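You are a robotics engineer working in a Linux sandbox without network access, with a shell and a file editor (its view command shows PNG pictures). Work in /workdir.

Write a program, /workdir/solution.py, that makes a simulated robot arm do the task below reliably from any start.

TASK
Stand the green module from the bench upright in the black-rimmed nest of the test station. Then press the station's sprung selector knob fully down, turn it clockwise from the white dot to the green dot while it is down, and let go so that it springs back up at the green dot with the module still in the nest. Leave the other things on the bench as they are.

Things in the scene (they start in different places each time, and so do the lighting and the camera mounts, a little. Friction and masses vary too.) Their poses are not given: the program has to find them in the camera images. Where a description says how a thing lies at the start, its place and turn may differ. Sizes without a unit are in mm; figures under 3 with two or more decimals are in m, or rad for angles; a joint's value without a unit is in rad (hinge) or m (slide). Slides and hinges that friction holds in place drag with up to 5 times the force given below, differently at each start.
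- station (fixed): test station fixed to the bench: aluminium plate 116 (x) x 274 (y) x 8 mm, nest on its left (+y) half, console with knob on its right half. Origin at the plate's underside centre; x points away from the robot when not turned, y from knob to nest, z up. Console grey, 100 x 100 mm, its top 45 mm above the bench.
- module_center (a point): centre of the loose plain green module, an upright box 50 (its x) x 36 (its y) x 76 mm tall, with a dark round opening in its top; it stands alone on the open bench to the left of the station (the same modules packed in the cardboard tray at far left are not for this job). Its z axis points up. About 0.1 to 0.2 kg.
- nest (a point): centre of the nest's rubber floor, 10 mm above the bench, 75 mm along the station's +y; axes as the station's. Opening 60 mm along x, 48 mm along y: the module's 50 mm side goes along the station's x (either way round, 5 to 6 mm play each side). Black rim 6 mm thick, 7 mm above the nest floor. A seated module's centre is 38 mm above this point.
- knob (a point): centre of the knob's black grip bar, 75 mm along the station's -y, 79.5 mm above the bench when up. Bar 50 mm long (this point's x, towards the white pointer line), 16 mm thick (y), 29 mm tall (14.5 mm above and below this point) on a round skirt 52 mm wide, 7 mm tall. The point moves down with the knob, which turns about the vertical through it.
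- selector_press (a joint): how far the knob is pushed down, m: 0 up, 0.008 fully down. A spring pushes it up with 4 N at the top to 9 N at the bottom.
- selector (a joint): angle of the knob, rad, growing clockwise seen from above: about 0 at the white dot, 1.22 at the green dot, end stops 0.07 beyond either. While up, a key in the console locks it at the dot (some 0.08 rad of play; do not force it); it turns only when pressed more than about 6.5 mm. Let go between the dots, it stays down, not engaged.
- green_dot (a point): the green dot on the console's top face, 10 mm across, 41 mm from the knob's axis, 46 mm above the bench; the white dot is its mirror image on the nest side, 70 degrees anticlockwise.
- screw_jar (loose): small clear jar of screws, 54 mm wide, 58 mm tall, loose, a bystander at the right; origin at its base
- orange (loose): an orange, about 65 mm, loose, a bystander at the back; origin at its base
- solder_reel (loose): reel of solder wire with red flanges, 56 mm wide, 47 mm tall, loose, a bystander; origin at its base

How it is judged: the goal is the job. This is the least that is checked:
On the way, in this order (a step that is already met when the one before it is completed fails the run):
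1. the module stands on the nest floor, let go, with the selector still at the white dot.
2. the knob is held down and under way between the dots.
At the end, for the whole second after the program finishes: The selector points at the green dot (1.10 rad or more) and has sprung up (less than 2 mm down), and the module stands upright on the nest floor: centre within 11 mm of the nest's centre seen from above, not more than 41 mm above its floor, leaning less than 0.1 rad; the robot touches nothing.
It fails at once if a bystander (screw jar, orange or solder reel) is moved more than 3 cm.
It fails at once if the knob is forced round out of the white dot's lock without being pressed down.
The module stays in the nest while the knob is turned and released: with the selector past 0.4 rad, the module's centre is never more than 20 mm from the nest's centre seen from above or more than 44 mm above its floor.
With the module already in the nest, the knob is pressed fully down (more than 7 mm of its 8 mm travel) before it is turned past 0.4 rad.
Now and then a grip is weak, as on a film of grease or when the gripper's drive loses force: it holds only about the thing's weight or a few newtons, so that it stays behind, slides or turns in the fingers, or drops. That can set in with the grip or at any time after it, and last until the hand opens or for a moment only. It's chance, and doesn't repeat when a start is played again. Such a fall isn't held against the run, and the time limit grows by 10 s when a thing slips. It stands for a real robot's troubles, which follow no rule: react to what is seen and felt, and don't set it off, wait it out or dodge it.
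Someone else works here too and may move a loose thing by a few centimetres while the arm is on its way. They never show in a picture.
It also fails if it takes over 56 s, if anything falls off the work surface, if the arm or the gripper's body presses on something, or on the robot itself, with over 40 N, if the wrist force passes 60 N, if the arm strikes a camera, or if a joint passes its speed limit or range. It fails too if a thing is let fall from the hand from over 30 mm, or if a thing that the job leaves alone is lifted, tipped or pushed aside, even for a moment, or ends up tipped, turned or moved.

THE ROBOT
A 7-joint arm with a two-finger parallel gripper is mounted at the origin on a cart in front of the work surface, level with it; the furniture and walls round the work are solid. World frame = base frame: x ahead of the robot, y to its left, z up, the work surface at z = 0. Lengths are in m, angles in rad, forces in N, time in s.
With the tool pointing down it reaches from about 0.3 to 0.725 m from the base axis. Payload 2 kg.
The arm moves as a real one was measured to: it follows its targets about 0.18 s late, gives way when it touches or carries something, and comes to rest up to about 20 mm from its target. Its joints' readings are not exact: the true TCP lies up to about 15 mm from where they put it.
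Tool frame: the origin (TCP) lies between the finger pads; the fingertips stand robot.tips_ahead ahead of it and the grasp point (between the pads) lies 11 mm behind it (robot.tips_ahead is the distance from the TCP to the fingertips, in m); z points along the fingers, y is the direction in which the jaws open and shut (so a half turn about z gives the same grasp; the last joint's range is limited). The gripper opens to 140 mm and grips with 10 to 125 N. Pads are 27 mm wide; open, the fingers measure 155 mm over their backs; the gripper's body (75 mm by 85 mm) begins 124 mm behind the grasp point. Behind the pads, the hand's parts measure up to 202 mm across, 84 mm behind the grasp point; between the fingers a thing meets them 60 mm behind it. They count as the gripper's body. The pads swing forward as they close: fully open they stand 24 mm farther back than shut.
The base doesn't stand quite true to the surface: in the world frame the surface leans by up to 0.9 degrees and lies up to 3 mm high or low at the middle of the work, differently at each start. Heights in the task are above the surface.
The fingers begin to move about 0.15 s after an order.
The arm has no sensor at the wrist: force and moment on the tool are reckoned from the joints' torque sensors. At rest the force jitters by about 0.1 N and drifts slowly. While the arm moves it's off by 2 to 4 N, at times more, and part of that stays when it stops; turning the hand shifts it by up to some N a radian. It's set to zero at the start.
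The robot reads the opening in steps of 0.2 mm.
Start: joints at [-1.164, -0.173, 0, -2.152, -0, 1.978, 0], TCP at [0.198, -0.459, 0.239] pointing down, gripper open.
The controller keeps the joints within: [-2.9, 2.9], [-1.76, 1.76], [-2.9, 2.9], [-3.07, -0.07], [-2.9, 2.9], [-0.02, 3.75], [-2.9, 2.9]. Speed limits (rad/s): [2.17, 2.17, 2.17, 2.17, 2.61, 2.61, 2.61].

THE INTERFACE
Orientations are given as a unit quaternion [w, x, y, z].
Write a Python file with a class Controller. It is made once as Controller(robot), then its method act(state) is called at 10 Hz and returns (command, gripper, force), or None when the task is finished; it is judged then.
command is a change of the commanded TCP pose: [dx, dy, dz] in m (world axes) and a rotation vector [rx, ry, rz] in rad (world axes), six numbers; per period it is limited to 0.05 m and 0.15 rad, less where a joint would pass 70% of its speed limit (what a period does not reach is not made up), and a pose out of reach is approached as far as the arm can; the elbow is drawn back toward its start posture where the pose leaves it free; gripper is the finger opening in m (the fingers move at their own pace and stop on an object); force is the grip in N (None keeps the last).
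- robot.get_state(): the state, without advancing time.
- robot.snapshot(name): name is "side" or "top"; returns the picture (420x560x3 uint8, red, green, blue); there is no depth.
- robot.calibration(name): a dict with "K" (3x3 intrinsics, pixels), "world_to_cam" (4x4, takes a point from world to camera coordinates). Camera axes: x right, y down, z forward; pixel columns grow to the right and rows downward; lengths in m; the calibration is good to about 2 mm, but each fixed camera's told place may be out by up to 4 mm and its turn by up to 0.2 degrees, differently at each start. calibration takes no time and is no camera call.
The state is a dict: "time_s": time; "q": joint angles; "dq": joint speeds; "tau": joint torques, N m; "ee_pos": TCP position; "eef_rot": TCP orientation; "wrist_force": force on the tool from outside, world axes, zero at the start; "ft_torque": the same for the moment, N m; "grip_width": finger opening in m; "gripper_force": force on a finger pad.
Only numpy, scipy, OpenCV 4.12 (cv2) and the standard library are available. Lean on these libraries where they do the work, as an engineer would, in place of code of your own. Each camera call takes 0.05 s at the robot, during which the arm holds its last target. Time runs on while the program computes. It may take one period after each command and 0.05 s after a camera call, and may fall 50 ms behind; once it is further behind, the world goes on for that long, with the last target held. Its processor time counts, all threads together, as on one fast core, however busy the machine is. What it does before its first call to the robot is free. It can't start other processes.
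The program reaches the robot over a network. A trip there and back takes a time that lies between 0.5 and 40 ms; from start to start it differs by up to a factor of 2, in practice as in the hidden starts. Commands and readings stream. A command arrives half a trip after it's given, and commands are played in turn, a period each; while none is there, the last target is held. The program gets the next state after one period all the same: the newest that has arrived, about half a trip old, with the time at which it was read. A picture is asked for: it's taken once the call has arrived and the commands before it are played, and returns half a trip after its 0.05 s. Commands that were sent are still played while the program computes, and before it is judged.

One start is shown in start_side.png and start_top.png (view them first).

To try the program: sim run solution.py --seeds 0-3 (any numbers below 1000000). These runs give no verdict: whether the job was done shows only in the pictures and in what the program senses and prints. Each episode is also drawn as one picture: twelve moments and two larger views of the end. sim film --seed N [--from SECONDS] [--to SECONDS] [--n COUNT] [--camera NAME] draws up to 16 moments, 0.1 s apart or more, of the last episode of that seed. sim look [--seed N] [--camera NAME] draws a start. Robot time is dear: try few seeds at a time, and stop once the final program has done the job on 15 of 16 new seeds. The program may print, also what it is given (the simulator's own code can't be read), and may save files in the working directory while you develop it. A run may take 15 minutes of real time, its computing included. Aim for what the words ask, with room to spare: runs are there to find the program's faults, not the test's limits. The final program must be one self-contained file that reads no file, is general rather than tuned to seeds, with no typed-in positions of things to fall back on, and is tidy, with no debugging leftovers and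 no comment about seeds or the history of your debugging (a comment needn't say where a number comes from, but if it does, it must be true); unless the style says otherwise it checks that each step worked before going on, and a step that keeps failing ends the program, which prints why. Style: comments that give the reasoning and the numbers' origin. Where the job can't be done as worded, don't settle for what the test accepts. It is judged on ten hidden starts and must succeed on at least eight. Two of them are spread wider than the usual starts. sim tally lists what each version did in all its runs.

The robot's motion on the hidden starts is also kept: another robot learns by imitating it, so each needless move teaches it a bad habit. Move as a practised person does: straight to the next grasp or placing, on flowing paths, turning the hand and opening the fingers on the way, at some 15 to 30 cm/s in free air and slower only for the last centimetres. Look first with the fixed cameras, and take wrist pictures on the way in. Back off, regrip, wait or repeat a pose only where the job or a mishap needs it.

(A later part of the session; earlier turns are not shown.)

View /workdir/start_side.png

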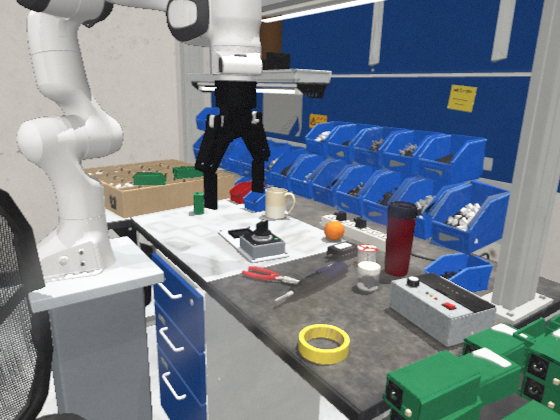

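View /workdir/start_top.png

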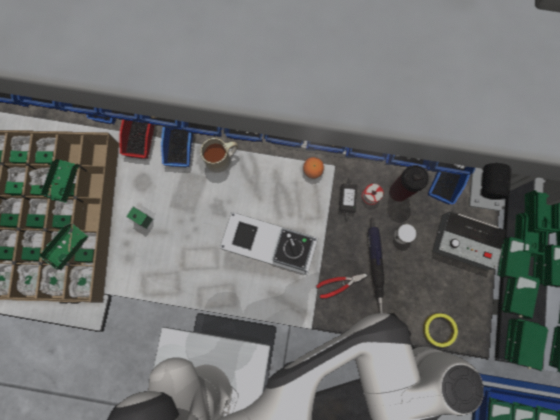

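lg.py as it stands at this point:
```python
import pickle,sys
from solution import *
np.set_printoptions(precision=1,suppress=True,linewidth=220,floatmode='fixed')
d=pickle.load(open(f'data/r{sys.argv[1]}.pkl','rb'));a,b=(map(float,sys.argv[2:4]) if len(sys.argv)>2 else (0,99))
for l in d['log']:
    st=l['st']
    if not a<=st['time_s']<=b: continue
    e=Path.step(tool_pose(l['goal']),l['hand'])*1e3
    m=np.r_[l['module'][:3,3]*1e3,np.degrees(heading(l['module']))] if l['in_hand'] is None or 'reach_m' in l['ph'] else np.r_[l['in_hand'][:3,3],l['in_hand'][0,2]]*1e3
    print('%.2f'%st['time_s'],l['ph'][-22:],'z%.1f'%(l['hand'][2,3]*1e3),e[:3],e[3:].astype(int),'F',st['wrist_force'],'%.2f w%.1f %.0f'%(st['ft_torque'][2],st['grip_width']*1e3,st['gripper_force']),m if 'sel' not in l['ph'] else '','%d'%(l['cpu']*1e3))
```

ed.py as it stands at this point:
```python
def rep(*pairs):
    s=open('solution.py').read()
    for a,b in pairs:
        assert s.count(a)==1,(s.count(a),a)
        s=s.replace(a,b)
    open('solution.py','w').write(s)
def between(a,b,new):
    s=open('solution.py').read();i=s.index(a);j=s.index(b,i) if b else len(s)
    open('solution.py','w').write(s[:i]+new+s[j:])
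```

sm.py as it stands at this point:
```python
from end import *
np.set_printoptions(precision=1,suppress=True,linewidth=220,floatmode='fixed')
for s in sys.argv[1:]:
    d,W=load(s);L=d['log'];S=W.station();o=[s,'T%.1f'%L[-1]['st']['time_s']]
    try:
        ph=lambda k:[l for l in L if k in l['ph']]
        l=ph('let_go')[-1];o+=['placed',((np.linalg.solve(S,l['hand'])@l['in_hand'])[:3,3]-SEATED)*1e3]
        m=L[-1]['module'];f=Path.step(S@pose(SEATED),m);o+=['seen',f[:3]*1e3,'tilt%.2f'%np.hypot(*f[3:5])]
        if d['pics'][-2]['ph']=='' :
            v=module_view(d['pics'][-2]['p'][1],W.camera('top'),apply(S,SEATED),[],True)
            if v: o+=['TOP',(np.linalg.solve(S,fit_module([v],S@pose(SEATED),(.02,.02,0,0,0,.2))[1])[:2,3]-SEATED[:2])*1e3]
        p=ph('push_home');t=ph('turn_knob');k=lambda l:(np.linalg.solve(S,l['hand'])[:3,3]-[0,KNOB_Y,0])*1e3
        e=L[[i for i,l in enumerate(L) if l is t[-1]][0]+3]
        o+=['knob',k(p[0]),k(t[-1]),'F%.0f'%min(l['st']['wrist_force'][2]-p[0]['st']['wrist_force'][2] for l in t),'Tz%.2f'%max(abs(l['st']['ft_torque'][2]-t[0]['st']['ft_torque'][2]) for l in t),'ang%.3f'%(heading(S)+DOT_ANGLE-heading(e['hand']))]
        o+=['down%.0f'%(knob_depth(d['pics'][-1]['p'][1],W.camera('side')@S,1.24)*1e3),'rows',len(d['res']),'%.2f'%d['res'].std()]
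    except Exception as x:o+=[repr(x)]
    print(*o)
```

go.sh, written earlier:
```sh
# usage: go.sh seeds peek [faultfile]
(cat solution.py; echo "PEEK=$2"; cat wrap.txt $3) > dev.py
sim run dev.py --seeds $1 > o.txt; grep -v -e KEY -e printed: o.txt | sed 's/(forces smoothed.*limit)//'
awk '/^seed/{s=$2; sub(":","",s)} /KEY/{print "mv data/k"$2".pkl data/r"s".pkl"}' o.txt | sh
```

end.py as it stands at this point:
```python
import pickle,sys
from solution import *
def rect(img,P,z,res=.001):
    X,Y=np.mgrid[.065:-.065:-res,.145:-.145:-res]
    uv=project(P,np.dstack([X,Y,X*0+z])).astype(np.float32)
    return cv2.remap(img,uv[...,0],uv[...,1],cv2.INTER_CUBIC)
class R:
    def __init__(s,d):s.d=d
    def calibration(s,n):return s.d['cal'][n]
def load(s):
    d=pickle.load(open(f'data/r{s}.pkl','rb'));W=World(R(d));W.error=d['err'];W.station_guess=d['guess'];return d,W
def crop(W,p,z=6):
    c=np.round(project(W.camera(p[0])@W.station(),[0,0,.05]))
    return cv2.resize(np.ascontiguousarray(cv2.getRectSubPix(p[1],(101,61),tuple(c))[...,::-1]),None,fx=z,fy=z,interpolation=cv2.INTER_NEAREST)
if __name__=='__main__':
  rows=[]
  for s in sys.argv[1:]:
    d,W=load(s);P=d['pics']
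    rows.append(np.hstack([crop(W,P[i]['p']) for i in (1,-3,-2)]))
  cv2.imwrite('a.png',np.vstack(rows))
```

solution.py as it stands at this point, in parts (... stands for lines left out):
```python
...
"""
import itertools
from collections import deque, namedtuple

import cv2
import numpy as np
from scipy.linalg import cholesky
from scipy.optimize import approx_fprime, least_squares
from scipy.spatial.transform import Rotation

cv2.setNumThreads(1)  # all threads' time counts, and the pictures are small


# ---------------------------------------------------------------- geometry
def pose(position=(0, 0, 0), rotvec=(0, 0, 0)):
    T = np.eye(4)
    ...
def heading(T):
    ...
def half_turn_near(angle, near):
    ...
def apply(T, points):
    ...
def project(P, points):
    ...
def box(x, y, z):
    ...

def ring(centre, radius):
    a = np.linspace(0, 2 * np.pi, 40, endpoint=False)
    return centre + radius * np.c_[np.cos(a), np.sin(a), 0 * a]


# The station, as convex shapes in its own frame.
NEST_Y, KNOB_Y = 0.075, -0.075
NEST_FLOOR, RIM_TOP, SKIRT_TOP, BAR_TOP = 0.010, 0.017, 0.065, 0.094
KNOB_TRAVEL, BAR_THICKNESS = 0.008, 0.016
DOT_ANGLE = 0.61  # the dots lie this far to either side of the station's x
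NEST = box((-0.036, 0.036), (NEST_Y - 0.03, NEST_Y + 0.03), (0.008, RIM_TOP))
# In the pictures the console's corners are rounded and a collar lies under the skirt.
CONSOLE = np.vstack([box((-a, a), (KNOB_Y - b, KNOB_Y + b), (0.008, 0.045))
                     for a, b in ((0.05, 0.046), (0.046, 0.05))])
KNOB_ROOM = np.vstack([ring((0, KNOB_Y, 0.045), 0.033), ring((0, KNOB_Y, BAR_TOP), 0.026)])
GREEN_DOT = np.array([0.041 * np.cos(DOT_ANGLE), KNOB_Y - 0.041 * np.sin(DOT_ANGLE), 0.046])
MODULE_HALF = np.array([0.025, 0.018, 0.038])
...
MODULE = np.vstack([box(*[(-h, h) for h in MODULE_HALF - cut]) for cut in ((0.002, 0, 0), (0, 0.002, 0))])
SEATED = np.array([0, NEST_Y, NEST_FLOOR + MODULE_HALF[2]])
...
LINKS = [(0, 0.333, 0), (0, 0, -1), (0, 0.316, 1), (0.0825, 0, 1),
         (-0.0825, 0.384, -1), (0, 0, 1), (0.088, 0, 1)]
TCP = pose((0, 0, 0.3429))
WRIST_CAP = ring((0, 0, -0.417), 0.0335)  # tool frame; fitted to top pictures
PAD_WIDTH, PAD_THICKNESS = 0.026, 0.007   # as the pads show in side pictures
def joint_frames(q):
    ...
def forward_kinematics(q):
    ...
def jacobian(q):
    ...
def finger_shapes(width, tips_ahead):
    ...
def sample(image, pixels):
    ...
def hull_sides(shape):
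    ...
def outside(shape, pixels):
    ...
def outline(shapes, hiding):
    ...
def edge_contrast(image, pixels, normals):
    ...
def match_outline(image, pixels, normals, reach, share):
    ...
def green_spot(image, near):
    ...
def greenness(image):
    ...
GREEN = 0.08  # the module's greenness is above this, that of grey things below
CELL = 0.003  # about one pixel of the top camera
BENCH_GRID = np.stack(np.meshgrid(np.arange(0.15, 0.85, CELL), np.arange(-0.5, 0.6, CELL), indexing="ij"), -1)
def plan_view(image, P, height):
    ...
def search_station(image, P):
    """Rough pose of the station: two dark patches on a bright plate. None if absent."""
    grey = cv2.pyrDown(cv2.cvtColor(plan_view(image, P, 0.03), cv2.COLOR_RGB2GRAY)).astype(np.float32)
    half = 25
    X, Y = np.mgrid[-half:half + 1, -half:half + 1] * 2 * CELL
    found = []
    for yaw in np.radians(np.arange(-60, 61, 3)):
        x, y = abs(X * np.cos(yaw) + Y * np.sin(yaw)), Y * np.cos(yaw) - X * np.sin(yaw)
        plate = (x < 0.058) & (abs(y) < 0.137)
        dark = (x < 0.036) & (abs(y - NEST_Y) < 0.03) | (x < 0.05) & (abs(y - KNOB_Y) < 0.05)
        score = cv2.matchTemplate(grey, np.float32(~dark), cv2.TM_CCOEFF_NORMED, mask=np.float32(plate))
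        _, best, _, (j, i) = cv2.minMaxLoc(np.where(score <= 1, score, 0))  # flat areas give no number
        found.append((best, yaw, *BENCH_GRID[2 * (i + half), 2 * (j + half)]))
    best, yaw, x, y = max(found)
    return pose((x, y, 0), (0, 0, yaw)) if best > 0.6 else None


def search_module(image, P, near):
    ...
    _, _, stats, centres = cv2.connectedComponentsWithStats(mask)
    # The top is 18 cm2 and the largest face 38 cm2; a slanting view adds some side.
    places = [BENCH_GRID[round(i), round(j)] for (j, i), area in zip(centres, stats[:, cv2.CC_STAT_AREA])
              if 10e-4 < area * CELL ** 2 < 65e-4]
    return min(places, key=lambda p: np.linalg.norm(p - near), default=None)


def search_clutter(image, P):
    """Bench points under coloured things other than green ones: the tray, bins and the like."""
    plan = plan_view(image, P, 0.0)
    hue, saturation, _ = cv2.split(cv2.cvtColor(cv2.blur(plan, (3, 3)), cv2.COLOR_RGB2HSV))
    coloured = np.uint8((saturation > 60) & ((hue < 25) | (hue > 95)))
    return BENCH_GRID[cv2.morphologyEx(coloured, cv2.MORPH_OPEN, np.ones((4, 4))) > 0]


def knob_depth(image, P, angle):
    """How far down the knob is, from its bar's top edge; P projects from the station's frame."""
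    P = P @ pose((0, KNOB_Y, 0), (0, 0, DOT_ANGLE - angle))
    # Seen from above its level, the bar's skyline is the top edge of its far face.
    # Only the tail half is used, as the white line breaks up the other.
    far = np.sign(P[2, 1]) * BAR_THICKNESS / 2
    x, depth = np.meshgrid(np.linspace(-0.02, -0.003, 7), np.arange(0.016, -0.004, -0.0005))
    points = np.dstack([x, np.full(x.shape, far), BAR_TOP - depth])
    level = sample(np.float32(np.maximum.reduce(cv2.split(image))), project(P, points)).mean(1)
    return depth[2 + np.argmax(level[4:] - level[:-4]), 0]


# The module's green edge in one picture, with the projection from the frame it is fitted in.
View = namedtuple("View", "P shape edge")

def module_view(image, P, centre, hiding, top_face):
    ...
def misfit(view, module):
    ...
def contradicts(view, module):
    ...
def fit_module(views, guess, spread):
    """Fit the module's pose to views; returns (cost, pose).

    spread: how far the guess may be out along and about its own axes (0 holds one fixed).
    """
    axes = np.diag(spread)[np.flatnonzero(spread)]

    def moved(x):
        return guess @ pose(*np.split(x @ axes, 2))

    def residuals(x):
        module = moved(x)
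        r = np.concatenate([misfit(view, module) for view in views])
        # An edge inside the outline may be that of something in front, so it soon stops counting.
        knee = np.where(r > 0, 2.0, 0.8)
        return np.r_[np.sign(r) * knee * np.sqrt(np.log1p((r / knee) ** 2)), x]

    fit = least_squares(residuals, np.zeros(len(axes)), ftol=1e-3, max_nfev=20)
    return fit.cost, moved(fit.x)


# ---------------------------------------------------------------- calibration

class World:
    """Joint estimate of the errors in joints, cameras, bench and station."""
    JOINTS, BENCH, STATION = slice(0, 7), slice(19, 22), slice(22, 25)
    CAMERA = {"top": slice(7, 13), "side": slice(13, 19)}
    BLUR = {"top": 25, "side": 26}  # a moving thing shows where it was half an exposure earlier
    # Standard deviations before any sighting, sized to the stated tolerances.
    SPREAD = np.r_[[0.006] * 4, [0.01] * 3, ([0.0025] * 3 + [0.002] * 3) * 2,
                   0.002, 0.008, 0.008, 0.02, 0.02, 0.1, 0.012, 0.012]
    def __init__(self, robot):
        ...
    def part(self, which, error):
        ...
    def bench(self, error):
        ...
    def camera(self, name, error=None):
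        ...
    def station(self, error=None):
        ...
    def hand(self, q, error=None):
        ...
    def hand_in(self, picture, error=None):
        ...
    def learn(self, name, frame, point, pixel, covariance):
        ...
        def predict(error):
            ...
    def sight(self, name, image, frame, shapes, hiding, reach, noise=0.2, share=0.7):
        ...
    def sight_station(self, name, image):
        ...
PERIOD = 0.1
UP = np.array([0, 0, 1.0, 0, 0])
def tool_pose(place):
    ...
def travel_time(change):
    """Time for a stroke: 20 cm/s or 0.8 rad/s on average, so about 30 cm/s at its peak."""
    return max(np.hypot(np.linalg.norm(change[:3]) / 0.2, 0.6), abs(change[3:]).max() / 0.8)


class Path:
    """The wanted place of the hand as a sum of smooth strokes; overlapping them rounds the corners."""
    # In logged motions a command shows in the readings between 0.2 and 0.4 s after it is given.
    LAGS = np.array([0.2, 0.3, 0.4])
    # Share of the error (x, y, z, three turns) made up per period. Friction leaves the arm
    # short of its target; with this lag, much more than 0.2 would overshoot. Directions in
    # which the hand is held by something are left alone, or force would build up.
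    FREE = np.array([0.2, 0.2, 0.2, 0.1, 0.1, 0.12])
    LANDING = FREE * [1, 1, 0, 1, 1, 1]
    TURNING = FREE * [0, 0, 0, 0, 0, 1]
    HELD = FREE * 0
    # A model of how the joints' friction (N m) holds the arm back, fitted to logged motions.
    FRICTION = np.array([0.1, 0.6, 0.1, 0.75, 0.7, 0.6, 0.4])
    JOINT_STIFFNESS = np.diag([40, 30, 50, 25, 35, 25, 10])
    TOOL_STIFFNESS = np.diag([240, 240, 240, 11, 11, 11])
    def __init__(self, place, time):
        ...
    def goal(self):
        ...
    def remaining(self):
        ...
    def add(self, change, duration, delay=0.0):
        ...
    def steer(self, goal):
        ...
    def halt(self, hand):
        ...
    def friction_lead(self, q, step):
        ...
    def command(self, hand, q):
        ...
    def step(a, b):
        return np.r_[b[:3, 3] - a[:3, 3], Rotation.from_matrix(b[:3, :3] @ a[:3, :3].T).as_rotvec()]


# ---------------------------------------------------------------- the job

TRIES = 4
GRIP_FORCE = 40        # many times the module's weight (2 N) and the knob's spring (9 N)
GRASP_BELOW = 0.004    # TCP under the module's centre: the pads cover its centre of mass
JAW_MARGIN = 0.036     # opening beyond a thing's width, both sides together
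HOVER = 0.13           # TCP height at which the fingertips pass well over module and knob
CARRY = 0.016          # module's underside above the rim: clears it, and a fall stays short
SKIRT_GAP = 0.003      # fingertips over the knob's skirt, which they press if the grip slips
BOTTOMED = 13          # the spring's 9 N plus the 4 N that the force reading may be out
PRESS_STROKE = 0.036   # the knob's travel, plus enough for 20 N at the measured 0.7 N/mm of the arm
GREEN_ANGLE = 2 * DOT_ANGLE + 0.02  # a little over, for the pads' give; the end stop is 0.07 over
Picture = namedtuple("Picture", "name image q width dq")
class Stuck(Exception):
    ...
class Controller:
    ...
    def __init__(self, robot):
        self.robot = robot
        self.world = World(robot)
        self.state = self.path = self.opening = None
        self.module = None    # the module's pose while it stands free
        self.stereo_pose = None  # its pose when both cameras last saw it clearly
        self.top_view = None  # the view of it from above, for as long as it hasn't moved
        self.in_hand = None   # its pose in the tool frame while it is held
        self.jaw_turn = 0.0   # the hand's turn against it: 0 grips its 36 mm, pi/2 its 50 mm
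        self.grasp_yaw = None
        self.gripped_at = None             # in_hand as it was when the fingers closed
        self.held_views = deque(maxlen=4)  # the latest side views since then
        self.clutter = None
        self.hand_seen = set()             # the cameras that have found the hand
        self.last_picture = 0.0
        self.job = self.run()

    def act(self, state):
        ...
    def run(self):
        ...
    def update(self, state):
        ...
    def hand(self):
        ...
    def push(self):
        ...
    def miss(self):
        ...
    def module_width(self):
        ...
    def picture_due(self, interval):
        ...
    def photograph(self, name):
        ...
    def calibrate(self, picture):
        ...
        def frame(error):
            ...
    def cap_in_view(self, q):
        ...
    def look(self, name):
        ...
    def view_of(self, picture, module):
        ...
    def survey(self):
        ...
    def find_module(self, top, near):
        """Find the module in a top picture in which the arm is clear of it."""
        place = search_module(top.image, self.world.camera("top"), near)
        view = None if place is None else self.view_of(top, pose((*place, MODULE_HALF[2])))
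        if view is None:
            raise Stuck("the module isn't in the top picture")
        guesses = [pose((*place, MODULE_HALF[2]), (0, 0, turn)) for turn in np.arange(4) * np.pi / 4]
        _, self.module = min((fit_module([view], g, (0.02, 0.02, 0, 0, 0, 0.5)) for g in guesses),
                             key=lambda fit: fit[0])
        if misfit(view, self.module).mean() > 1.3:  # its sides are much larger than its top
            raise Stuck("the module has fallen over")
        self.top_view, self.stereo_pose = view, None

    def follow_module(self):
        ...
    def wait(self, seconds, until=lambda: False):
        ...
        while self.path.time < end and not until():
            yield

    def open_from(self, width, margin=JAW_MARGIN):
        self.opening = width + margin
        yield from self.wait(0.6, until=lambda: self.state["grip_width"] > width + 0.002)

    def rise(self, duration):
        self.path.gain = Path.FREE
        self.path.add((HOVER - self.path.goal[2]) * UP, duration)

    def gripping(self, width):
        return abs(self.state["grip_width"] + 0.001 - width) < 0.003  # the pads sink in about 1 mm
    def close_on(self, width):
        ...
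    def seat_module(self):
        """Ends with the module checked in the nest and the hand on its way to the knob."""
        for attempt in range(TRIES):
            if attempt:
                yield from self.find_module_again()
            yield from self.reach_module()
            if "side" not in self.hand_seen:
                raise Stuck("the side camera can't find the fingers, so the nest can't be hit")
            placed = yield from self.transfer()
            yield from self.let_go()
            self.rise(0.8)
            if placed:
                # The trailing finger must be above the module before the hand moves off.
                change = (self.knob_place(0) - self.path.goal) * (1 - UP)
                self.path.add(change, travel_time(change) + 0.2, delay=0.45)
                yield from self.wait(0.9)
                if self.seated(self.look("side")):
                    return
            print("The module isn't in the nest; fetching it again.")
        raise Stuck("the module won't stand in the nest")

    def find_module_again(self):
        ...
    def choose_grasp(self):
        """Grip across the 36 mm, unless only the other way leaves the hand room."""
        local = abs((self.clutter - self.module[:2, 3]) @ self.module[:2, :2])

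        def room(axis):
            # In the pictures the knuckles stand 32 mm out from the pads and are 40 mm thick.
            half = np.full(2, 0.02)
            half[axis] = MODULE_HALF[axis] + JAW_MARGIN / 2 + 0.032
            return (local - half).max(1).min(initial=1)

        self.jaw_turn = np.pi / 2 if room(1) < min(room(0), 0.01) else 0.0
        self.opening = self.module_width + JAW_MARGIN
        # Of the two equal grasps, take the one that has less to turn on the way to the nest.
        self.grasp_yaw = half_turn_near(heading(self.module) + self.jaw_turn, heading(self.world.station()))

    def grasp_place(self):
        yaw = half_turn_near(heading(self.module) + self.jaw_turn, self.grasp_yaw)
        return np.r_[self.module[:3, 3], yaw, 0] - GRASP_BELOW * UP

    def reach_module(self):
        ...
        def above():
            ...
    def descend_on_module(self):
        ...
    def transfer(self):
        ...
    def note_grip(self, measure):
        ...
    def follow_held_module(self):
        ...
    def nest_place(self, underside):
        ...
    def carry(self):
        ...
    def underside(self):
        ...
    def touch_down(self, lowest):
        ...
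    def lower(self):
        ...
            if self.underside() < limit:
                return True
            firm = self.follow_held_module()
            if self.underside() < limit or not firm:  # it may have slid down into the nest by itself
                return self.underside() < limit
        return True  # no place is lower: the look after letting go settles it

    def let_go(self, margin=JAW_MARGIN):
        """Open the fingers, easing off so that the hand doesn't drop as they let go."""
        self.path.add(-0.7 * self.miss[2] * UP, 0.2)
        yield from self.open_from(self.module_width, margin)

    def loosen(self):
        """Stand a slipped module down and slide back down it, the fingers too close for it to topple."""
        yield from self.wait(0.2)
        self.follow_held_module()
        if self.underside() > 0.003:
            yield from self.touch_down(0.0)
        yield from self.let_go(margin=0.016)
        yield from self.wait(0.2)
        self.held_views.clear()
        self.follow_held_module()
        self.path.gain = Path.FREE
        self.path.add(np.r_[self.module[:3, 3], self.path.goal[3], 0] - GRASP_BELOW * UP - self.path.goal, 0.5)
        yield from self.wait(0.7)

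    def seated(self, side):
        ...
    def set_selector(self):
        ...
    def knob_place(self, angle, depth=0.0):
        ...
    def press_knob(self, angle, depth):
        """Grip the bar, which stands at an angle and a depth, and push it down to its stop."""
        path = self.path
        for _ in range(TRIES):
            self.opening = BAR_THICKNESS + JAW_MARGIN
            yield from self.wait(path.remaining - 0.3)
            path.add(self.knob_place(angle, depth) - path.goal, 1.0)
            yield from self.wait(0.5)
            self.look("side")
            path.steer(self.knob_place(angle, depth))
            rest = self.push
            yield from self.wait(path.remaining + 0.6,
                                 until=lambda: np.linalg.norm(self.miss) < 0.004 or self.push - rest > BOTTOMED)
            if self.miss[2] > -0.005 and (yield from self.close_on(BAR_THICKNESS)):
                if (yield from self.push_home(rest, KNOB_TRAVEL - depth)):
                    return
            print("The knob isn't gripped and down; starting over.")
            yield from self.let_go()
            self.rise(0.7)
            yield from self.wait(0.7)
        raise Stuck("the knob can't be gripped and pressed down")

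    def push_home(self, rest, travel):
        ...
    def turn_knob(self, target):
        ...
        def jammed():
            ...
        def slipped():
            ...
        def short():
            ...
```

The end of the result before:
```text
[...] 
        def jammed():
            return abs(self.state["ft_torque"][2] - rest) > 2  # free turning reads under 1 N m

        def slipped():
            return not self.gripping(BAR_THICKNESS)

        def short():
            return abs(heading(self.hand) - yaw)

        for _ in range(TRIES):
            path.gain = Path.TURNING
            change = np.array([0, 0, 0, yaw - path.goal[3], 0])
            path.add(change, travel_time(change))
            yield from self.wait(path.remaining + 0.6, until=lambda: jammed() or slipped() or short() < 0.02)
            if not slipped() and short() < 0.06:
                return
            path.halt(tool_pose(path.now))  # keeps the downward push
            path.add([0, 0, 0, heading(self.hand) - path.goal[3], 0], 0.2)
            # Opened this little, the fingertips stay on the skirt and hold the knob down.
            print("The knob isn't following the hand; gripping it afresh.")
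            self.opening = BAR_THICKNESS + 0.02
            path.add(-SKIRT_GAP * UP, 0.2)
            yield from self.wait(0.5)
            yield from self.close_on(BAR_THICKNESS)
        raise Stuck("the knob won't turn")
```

```bash
cd /workdir; python3 lg.py 15 4.3 5.6 | cut -c1-140; sed -i "s/W.error=d\['err'\]/W.error=np.r_[d['err'],0,0][:27]/" end.py; cat > cl.py <<'E'
from end import *
T=[]
for s in (15,18,1,8,10,11):
    d,W=load(s);im=d['pics'][0]['p'][1];P=W.camera('top');pl=plan_view(im,P,0.).copy();k=np.round((search_clutter(im,P)-BENCH_GRID[0,0])/CELL).astype(int);m=np.zeros(pl.shape[:2],np.uint8);m[k[:,0],k[:,1]]=1
    f=lambda a,i:cv2.resize(np.ascontiguousarray(a[210:90:-1,320:70:-1]),None,fx=3.5,fy=3.5,interpolation=i)
    o=f(pl[...,::-1],cv2.INTER_CUBIC);cv2.drawContours(o,cv2.findContours(f(m,0),cv2.RETR_LIST,1)[0],-1,(255,0,255));T.append(o)
cv2.imwrite('a.png',np.vstack([np.hstack(T[i:i+2]) for i in(0,2,4)]))
E
python3 cl.py
```

View /workdir/a.png

```text
4.35 dule/descend_on_module z83.2 [ 1.2 -0.8 49.6] [-1 11 -4] F [-3.3  0.1  1.5] -0.25 w71.9 0 [584.6  71.3  37.6 115.3] 0
4.45 dule/descend_on_module z68.7 [ 0.6 -1.0 35.0] [ 0 11 -4] F [-2.2 -0.6  2.1] -0.24 w71.9 0 [584.6  71.3  37.6 115.3] 0
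4.55 dule/descend_on_module z55.8 [-0.6 -1.3 22.2] [ 0 14 -4] F [-2.8  0.1  1.2] -0.20 w71.9 0 [584.6  71.3  37.6 115.3] 0
4.65 dule/descend_on_module z45.1 [-0.7 -1.2 11.5] [ 0 13 -4] F [-1.9 -0.1  1.0] -0.15 w71.9 0 [584.6  71.3  37.6 115.3] 0
4.75 transfer/close_on/wait z38.3 [-1.1 -1.4  4.7] [ 0 13 -4] F [-10.5   0.2  15.6] 0.19 w71.9 7 [584.6  71.3  37.6 115.3] 0
4.85 transfer/close_on/wait z38.4 [-1.1 -1.7  4.8] [-4 12 -2] F [-6.2  0.4 10.3] 0.17 w71.9 5 [584.6  71.3  37.6 115.3] 1
4.95 transfer/close_on/wait z38.6 [-0.9 -2.0  4.9] [-8 10 -1] F [-0.9  1.0  1.1] 0.06 w68.0 0 [584.6  71.3  37.6 115.3] 0
5.05 transfer/close_on/wait z36.7 [ 0.3 -2.5  3.1] [-10   5  -1] F [-0.6  0.5  1.0] 0.05 w43.4 0 [584.6  71.3  37.6 115.3] 0
5.15 dule/transfer/close_on z36.0 [ 0.8 -3.4  2.4] [-13   2  -1] F [-3.2  1.0  5.9] 0.01 w35.1 40 [584.6  71.3  37.6 115.3] 0
5.25 le/transfer/carry/wait z36.0 [ 67.7 139.0 -25.3] [ -15   -4 -810] F [-2.0  0.3  7.6] 0.03 w35.1 41 [-3.7  0.0 -1.7  0.0] 1
5.35 le/transfer/carry/wait z36.1 [ 67.7 139.0 -25.3] [ -16   -5 -810] F [-1.8  0.4  7.5] 0.06 w35.1 41 [-3.7  0.0 -1.7  0.0] 0
5.45 le/transfer/carry/wait z36.2 [ 67.6 139.2 -25.1] [ -14   -4 -816] F [-0.5 -0.5  2.2] -0.03 w35.1 40 [-3.7  0.0 -1.7  0.0] 0
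5.55 le/transfer/carry/wait z36.3 [ 67.4 139.3 -25.0] [  -8    0 -818] F [-0.6  0.3 -0.4] -0.01 w35.1 40 [-3.7  0.0 -1.7  0.0] 0
```

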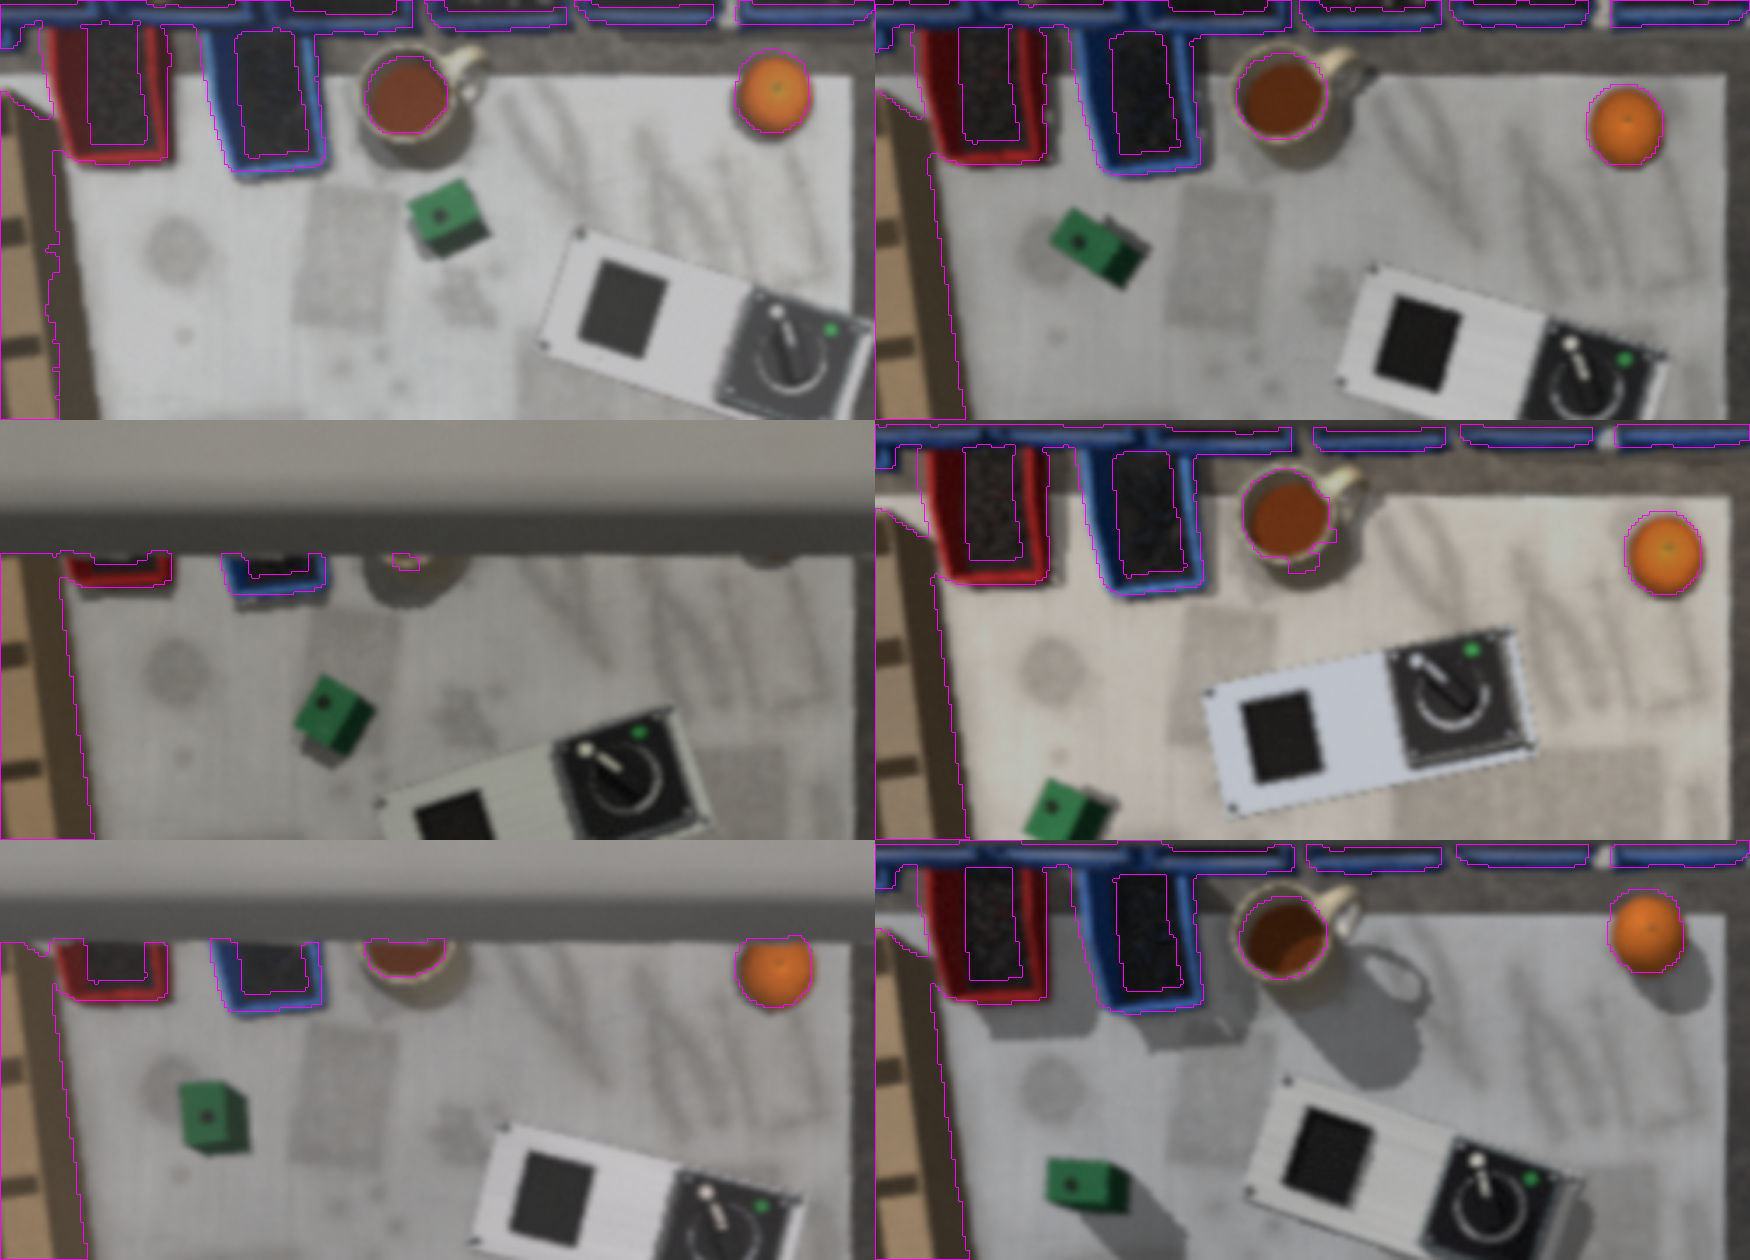

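```bash
cd /workdir; python3 - <<'E'
from ed import *
between('def search_clutter','def knob_depth','''def search_clutter(image, P):
    """Bench points taken up by the tray, bins, mug and the like.

    Their colour tells them from shadows, but it may show only high up, as with the mug.
    So a point counts if it isn't bare mat and colour shows at some height above it.
    """
    hue, saturation, value = cv2.split(cv2.cvtColor(cv2.blur(image, (3, 3)), cv2.COLOR_RGB2HSV))
    brightness = plan_view(value, P, 0.0)
    mat = np.percentile(brightness, 80)  # the pale mat covers a good third of the reach
    tint = np.median(plan_view(saturation, P, 0.0)[brightness >= mat])
    coloured = np.uint8((saturation > tint + 35) & ((hue < 30) | (hue > 95)))  # any hue but green
    coloured = cv2.morphologyEx(coloured, cv2.MORPH_OPEN, np.ones((3, 3)))
    layers = [plan_view(coloured, P, height) > 0 for height in (0.0, 0.05, 0.1, 0.15)]
    dark = (brightness < 0.75 * mat) & (greenness(plan_view(image, P, 0.0)) < GREEN / 2)
    return BENCH_GRID[layers[0] | dark & np.any(layers, axis=0)]


''')
rep(('0.1, 0.012, 0.012]','0.1, 0.012, 0.005]'),
('min(room(0), 0.01) else 0.0\n','''min(room(0), 0.005) else 0.0
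        # Where both ways are cramped, a higher grip lifts the knuckles over things 10 cm tall.
        self.grasp_height = GRASP_HEIGHT if max(room(0), room(1)) > 0.005 else GRASP_HEIGHT + 0.02
'''),
('GRASP_BELOW = 0.004    # TCP under the module\'s centre: the pads cover its centre of mass','GRASP_HEIGHT = -0.004  # TCP above the module\'s centre: the pads cover its centre of mass'),
('yaw, 0] - GRASP_BELOW * UP','yaw, 0] + self.grasp_height * UP'),
('''        self.path.add(np.r_[self.module[:3, 3], self.path.goal[3], 0] - GRASP_BELOW * UP - self.path.goal, 0.5)''',
'''        grasp = np.r_[self.module[:3, 3], self.path.goal[3], 0] + self.grasp_height * UP
        self.path.add(grasp - self.path.goal, 0.5)'''),
('''        guesses = [pose((*place, MODULE_HALF[2]), (0, 0, turn))''','''        # After a mishap it may stand on the station, somewhere between plate and rim in height.
        on_station = (abs(apply(np.linalg.inv(self.world.station()), (*place, 0))[:2]) < PLATE_HALF).all()
        centre = (*place, MODULE_HALF[2] + 0.012 * on_station)
        guesses = [pose(centre, (0, 0, turn))'''),
('NEST_Y, KNOB_Y = 0.075, -0.075\n','PLATE_HALF = (0.058, 0.137)\nNEST_Y, KNOB_Y = 0.075, -0.075\n'),
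('(x < 0.058) & (abs(y) < 0.137)','(x < PLATE_HALF[0]) & (abs(y) < PLATE_HALF[1])'),
('''    def let_go(self, margin=JAW_MARGIN):
        """Open the fingers, easing off so that the hand doesn't drop as they let go."""
        self.path.add(-0.7 * self.miss[2] * UP, 0.2)
        yield from self.open_from(self.module_width, margin)

''',''),
('''    def rise(self''','''    def let_go(self, width, margin=JAW_MARGIN):
        """Open the fingers, easing off so that the hand doesn't drop as they let go."""
        self.path.add(-0.7 * self.miss[2] * UP, 0.2)
        yield from self.open_from(width, margin)

    def rise(self'''),
('self.let_go()\n            self.rise(0.8)','self.let_go(self.module_width)\n            self.rise(0.8)'),
('self.let_go()\n            self.rise(0.7)','self.let_go(BAR_THICKNESS)\n            self.rise(0.7)'),
('self.let_go(margin=0.016)','self.let_go(self.module_width, margin=0.016)'),
('SKIRT_TOP, BAR_TOP = 0.010','SKIRT_TOP, BAR_TOP = 0.010'),
("holds the arm back, fitted to logged motions.","holds the arm back, roughly matched\n    # to logged motions; it accounts for about half of the tracking error."),
('''    """Time for a stroke: 20 cm/s or 0.8 rad/s on average, so about 30 cm/s at its peak."""''','''    """Time for a stroke: up to 20 cm/s or 0.8 rad/s on average, so about 30 cm/s at its peak."""'''),
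)
between('        self.module = None    #','        self.last_picture = 0.0','''        self.clutter = None       # bench points that the hand must keep off
        self.module = None        # the module's latest known pose
        self.stereo_pose = None   # its pose when both cameras last saw it clearly
        self.top_view = None      # the view of it from above, for as long as it hasn't moved
        self.jaw_turn = 0.0       # the hand's turn against it: 0 grips its 36 mm, pi/2 its 50 mm
        self.grasp_yaw = self.grasp_height = None
        self.in_hand = None       # its pose in the tool frame while it is held
        self.gripped_at = None    # the same when the fingers closed
        self.held_views = deque(maxlen=4)  # the latest side views since then
        self.hand_seen = set()    # the cameras that have found the hand
''')
E
python3 cl.py; cat > t6.py <<'E'
from end import *
import time
R.tips_ahead=.008
for s in range(20):
    d,W=load(s);c=Controller(R(d));c.world=W;t=time.time();c.clutter=search_clutter(d['pics'][0]['p'][1],W.camera('top'));t=time.time()-t
    c.module=[l for l in d['log'] if 'reach' in l['ph']][-1]['module'];c.choose_grasp();print(s,c.module[:2,3].round(3),round(np.degrees(heading(c.module))),round(c.jaw_turn,1),c.grasp_height,round(t,3))
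E
python3 t6.py
```

View /workdir/a.png

```text
0 [0.482 0.145] 52 0.0 -0.004 0.029
1 [0.521 0.164] -30 0.0 -0.004 0.026
2 [0.538 0.212] 12 0.0 -0.004 0.026
3 [0.47  0.333] 85 0.0 0.016 0.026
4 [0.529 0.31 ] 48 0.0 -0.004 0.016
5 [0.507 0.18 ] 142 0.0 -0.004 0.016
6 [0.452 0.316] -24 0.0 0.016 0.026
7 [0.449 0.265] 32 0.0 -0.004 0.026
8 [0.441 0.291] -25 0.0 -0.004 0.022
9 [0.519 0.199] 115 0.0 -0.004 0.016
10 [0.524 0.262] 170 0.0 -0.004 0.016
11 [0.476 0.267] 88 0.0 -0.004 0.016
12 [0.397 0.171] 139 0.0 -0.004 0.028
13 [0.39 0.24] 10 0.0 -0.004 0.016
14 [0.459 0.225] 100 0.0 -0.004 0.016
15 [0.585 0.071] 115 1.6 -0.004 0.015
16 [0.421 0.14 ] 125 0.0 -0.004 0.015
17 [0.561 0.286] 23 0.0 -0.004 0.03
18 [0.592 0.28 ] 57 1.6 0.016 0.016
19 [0.503 0.273] -22 0.0 -0.004 0.016
```

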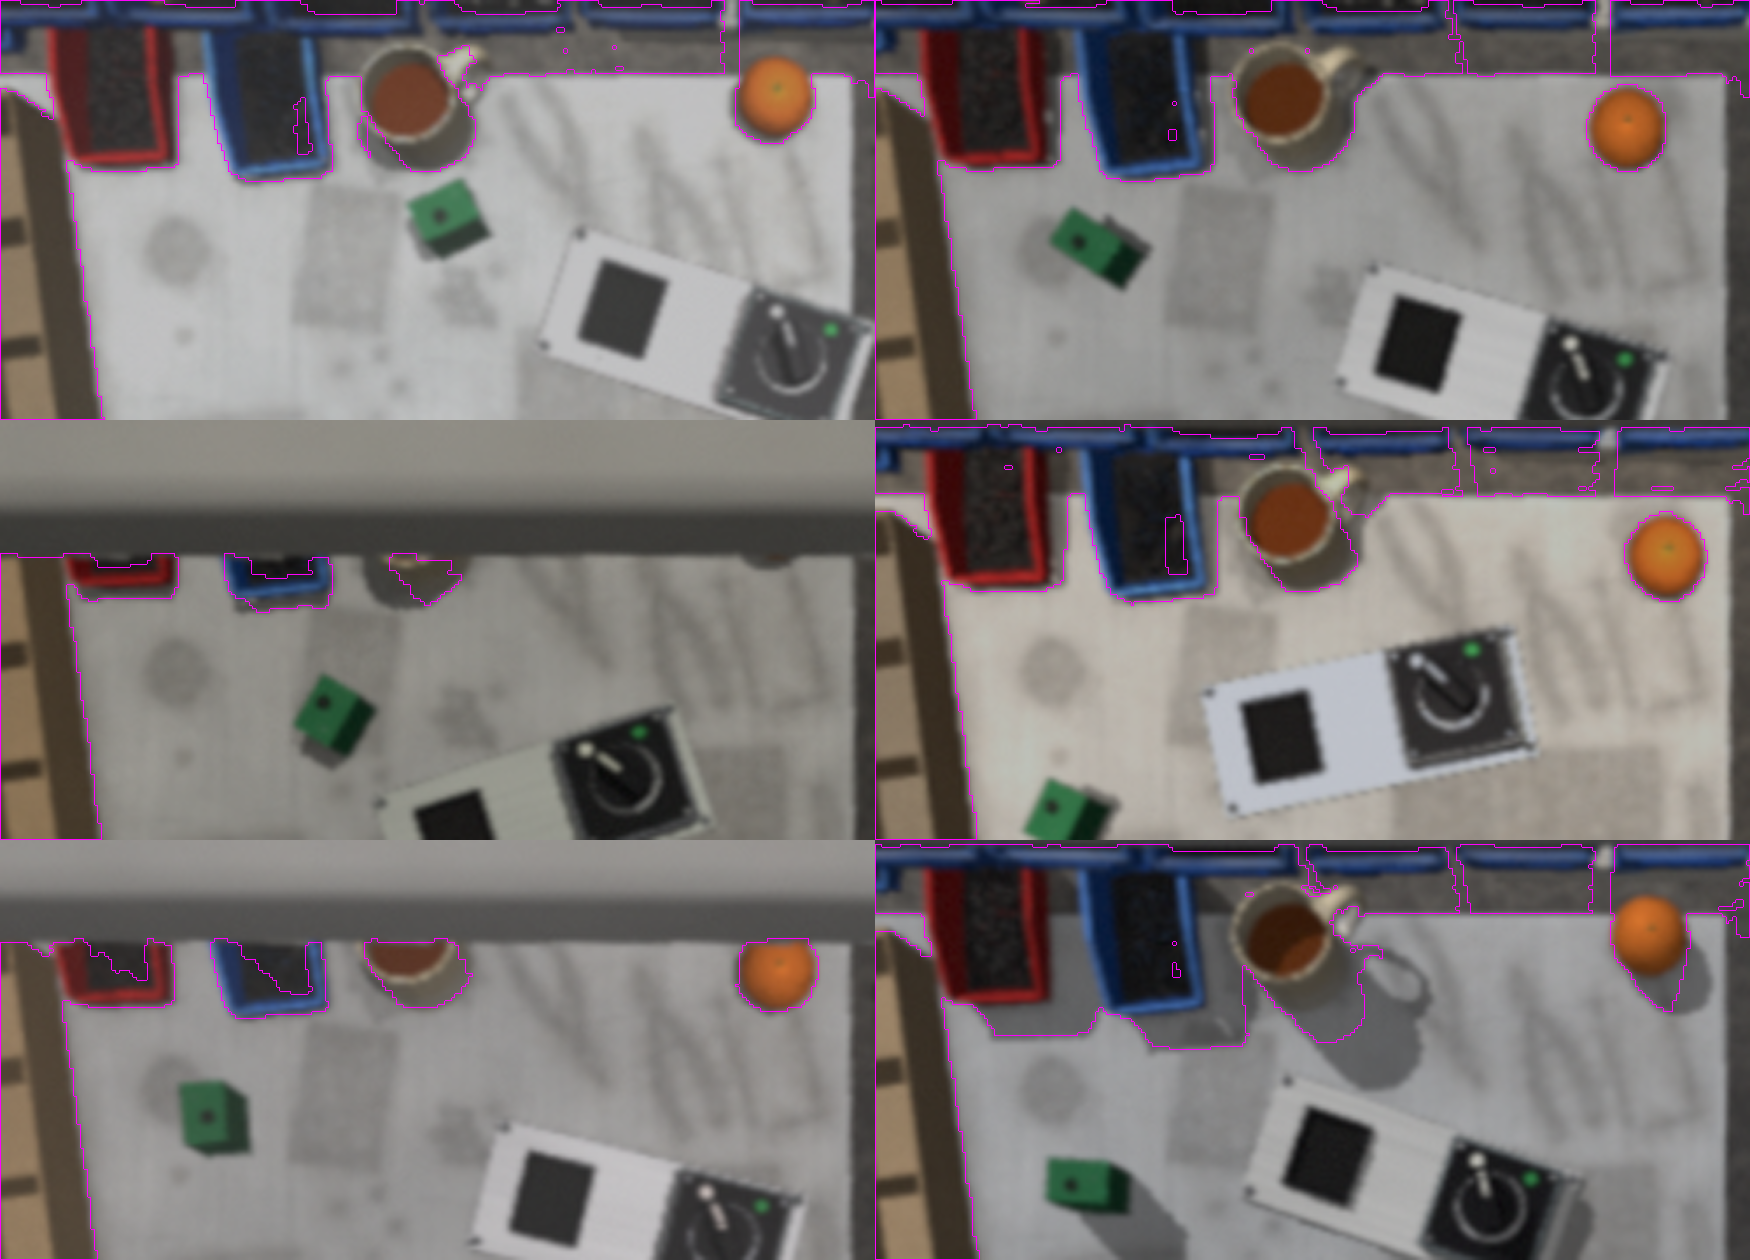

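```bash
cd /workdir; python3 - <<'E'
from ed import *
rep(('''    dark = (brightness < 0.75 * mat) & (greenness(plan_view(image, P, 0.0)) < GREEN / 2)
    return BENCH_GRID[layers[0] | dark & np.any(layers, axis=0)]
''','''    module = binary_dilation(greenness(plan_view(image, P, 0.0)) > GREEN, iterations=3)
    suspect = (brightness < 0.75 * mat) & np.any(layers, axis=0) & ~module
    return BENCH_GRID[binary_propagation(layers[0], mask=suspect)]  # a lone dark patch is a shadow
'''),('from scipy.optimize','from scipy.ndimage import binary_dilation, binary_propagation\nfrom scipy.optimize'))
E
python3 t6.py | awk '$0!~/ 0.0 -0.004/'; cp solution.py v1.py; sh go.sh 15 12; python3 lg.py 15 4 5.6 | cut -c1-120; sh go.sh 100-107 12; python3 sm.py 15 $(seq 100 107)
```

```text
6 [0.452 0.316] -24 1.6 -0.004 0.024
15 [0.585 0.071] 115 1.6 -0.004 0.016
18 [0.592 0.28 ] 57 1.6 0.016 0.016
seed 15: ran (18.19 s, 0.24 s of it while the program computed)
  peaks : {'wrist_N': 19.07, 'joint_speed': 0.6}
    Done: the module is in the nest and the selector is up at the green dot.
seed 15 drawn, picture: /workdir/pics/film_43_15.png
1 run
4.10 dule/descend_on_module z97.8 [ 1.5  3.6 64.6] [11 18  9] F [-4.1  0.2  1.2] 0.51 w86.0 0 [583.9  70.3  37.1 115.2] 
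4.20 dule/descend_on_module z85.8 [ 1.1  2.6 52.6] [11 19 10] F [-3.8 -1.2 -0.3] 0.38 w86.0 0 [583.9  70.3  37.1 115.2] 
4.30 dule/descend_on_module z75.5 [ 1.2  1.6 42.3] [10 19 11] F [-4.8 -1.1  2.4] 0.51 w86.0 0 [583.9  70.3  37.1 115.2] 
4.40 dule/descend_on_module z62.6 [ 1.4  0.5 29.5] [ 9 16 10] F [-4.1 -1.2  2.3] 0.44 w86.0 0 [583.9  70.3  37.1 115.2] 
4.50 dule/descend_on_module z49.4 [ 0.6  0.0 16.2] [ 9 16  9] F [-4.4 -0.6  1.5] 0.52 w86.0 0 [583.9  70.3  37.1 115.2] 
4.60 transfer/close_on/wait z38.5 [-0.2 -0.1  5.3] [10 17  8] F [-4.2 -1.1  0.7] 0.45 w86.0 0 [583.9  70.3  37.1 115.2] 
4.70 transfer/close_on/wait z31.2 [-0.5 -0.1 -1.9] [ 9 17  8] F [-4.0 -1.1  0.2] 0.42 w86.0 0 [583.9  70.3  37.1 115.2] 
4.80 transfer/close_on/wait z28.3 [-0.5 -0.5 -4.9] [ 7 16  8] F [-3.5 -0.5 -0.1] 0.38 w82.0 0 [583.9  70.3  37.1 115.2] 
4.90 transfer/close_on/wait z28.2 [ 0.4 -0.5 -5.0] [ 4 13  9] F [-2.9 -0.2  0.1] 0.35 w57.4 0 [583.9  70.3  37.1 115.2] 
5.00 dule/transfer/close_on z29.8 [ 1.5 -0.6 -3.4] [ 1  9 10] F [-3.4  0.3 -0.7] 0.45 w49.3 40 [583.9  70.3  37.1 115.2]
5.10 le/transfer/carry/wait z29.5 [ 71.1 139.8 -25.9] [  -5    8 -799] F [-3.5 -0.1 -0.4] 0.39 w49.3 40 [-0.8  0.0 -7.6 
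5.20 le/transfer/carry/wait z28.7 [ 70.4 138.9 -26.7] [  -9    8 -799] F [-2.7 -0.6 -0.4] 0.28 w49.3 40 [-0.8  0.0 -7.6 
5.30 le/transfer/carry/wait z29.1 [ 70.5 138.7 -26.3] [  -9    7 -801] F [-2.9 -0.2 -1.2] 0.32 w49.3 40 [-0.8  0.0 -7.6 
5.40 le/transfer/carry/wait z31.3 [ 70.8 138.7 -24.1] [  -4    9 -810] F [-2.9 -1.1 -2.1] 0.28 w49.3 40 [-0.8  0.0 -7.6 
5.50 le/transfer/carry/wait z37.0 [ 70.4 137.7 -18.4] [  -2   12 -813] F [-3.2 -1.0 -1.6] 0.32 w49.3 40 [-0.8  0.0 -7.6 
5.60 _module/transfer/carry z46.0 [ 70.6 136.7  -9.3] [  -1   12 -810] F [-3.4  0.4 -1.1] 0.46 w49.3 40 [-0.8  0.0 -7.6 
seed 100: ran (18.85 s, 0.23 s of it while the program computed)
  peaks : {'wrist_N': 20.23, 'joint_speed': 0.49}
    Done: the module is in the nest and the selector is up at the green dot.
seed 101: ran (23.89 s, 0.27 s of it while the program computed)
  peaks : {'wrist_N': 19.07, 'joint_speed': 0.52}
    The knob hasn't sprung up; adjusting it.
    Done: the module is in the nest and the selector is up at the green dot.
seed 102: ran (23.57 s, 0.23 s of it while the program computed)
  peaks : {'wrist_N': 19.39, 'joint_speed': 0.5}; upsets: ['module was moved 26 mm at 3.4 s']
    The module has been moved; following it.
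    The module has slipped; gripping it afresh.
    Done: the module is in the nest and the selector is up at the green dot.
seed 103: ran (18.27 s, 0.23 s of it while the program computed)
  peaks : {'wrist_N': 19.69, 'joint_speed': 0.48}; upsets: ['module was moved 18 mm at 2.7 s']
    The module has been moved; following it.
    Done: the module is in the nest and the selector is up at the green dot.
seed 104: ran (18.51 s, 0.23 s of it while the program computed)
  peaks : {'wrist_N': 21.46, 'joint_speed': 0.5}
    Done: the module is in the nest and the selector is up at the green dot.
seed 105: ran (18.52 s, 0.23 s of it while the program computed)
  peaks : {'wrist_N': 19.67, 'joint_speed': 0.49}; upsets: ['module was moved 29 mm at 3.0 s']
    The module has been moved; following it.
    Done: the module is in the nest and the selector is up at the green dot.
seed 106: ran (17.58 s, 0.23 s of it while the program computed)
  peaks : {'wrist_N': 17.18, 'joint_speed': 0.48}
    Done: the module is in the nest and the selector is up at the green dot.
seed 107: ran (18.47 s, 0.23 s of it while the program computed)
  peaks : {'wrist_N': 20.56, 'joint_speed': 0.49}
    Done: the module is in the nest and the selector is up at the green dot.
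seed 100 drawn, picture: /workdir/pics/film_51_100.png
seed 101 drawn, picture: /workdir/pics/film_51_101.png
seed 102 drawn, picture: /workdir/pics/film_51_102.png
seed 103 drawn, picture: /workdir/pics/film_51_103.png
seed 104 drawn, picture: /workdir/pics/film_51_104.png
seed 105 drawn, picture: /workdir/pics/film_51_105.png
seed 106 drawn, picture: /workdir/pics/film_51_106.png
seed 107 drawn, picture: /workdir/pics/film_51_107.png
8 run
15 T15.5 placed [ 0.3 -0.1  0.5] seen [ 0.4 -0.4 -1.0] tilt0.01 TOP [-0.9 -0.3] knob [ 0.4 -1.1 74.3] [ 0.9 -1.1 65.9] F12 Tz0.36 ang1.242 down2 rows 34 0.52
100 T16.2 placed [-0.8 -0.5  1.4] seen [-0.4  0.1 -1.3] tilt0.00 TOP [-1.8 -1.3] knob [ 1.6  1.8 75.1] [ 2.3  0.6 66.7] F14 Tz0.11 ang1.239 down-1 rows 36 0.48
101 T21.2 placed [0.5 0.4 0.4] seen [-0.4  0.6 -0.6] tilt0.02 TOP [-2.0 -0.1] knob [ 2.8  2.4 74.7] [-0.7 -0.9 66.4] F14 Tz0.43 ang1.287 down-1 rows 38 0.52
102 T20.9 placed [-0.5 -0.0  1.1] seen [-0.4  0.4 -0.0] tilt0.01 TOP [-1.2 -0.6] knob [ 0.2  1.2 74.4] [ 1.3  0.5 66.0] F14 Tz0.08 ang1.238 down0 rows 36 0.78
103 T15.6 placed [-0.4 -1.0  2.8] seen [-0.6  1.0  0.2] tilt0.03 TOP [-0.5  1.6] knob [ 1.3 -0.0 76.1] [ 1.9 -3.2 67.7] F13 Tz0.50 ang1.239 down0 rows 34 0.55
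104 T15.9 placed [ 0.1  0.8 -0.2] seen [-1.1  0.4 -1.7] tilt0.02 TOP [-1.5 -1.1] knob [ 1.2  0.2 75.9] [ 1.9 -0.5 67.5] F16 Tz0.35 ang1.238 down1 rows 36 0.38
105 T15.9 placed [ 1.9  2.7 -0.6] seen [-1.0  1.1  0.7] tilt0.02 TOP [0.4 3.8] knob [ 2.7  0.4 75.6] [ 3.4 -4.2 67.1] F13 Tz0.62 ang1.239 down0 rows 34 0.52
106 T14.9 placed [0.5 0.2 0.9] seen [ 0.3 -0.4  0.7] tilt0.01 TOP [-2.2  0.1] knob [ 2.4  1.9 74.2] [ 3.8 -2.0 65.7] F14 Tz0.43 ang1.244 down2 rows 32 0.50
107 T15.8 placed [-0.4  0.2  0.9] seen [-0.2  0.6 -0.1] tilt0.02 TOP [-1.1 -0.1] knob [ 1.6  1.4 74.3] [ 2.6 -1.0 65.8] F14 Tz1.16 ang1.239 down0 rows 34 0.35
```

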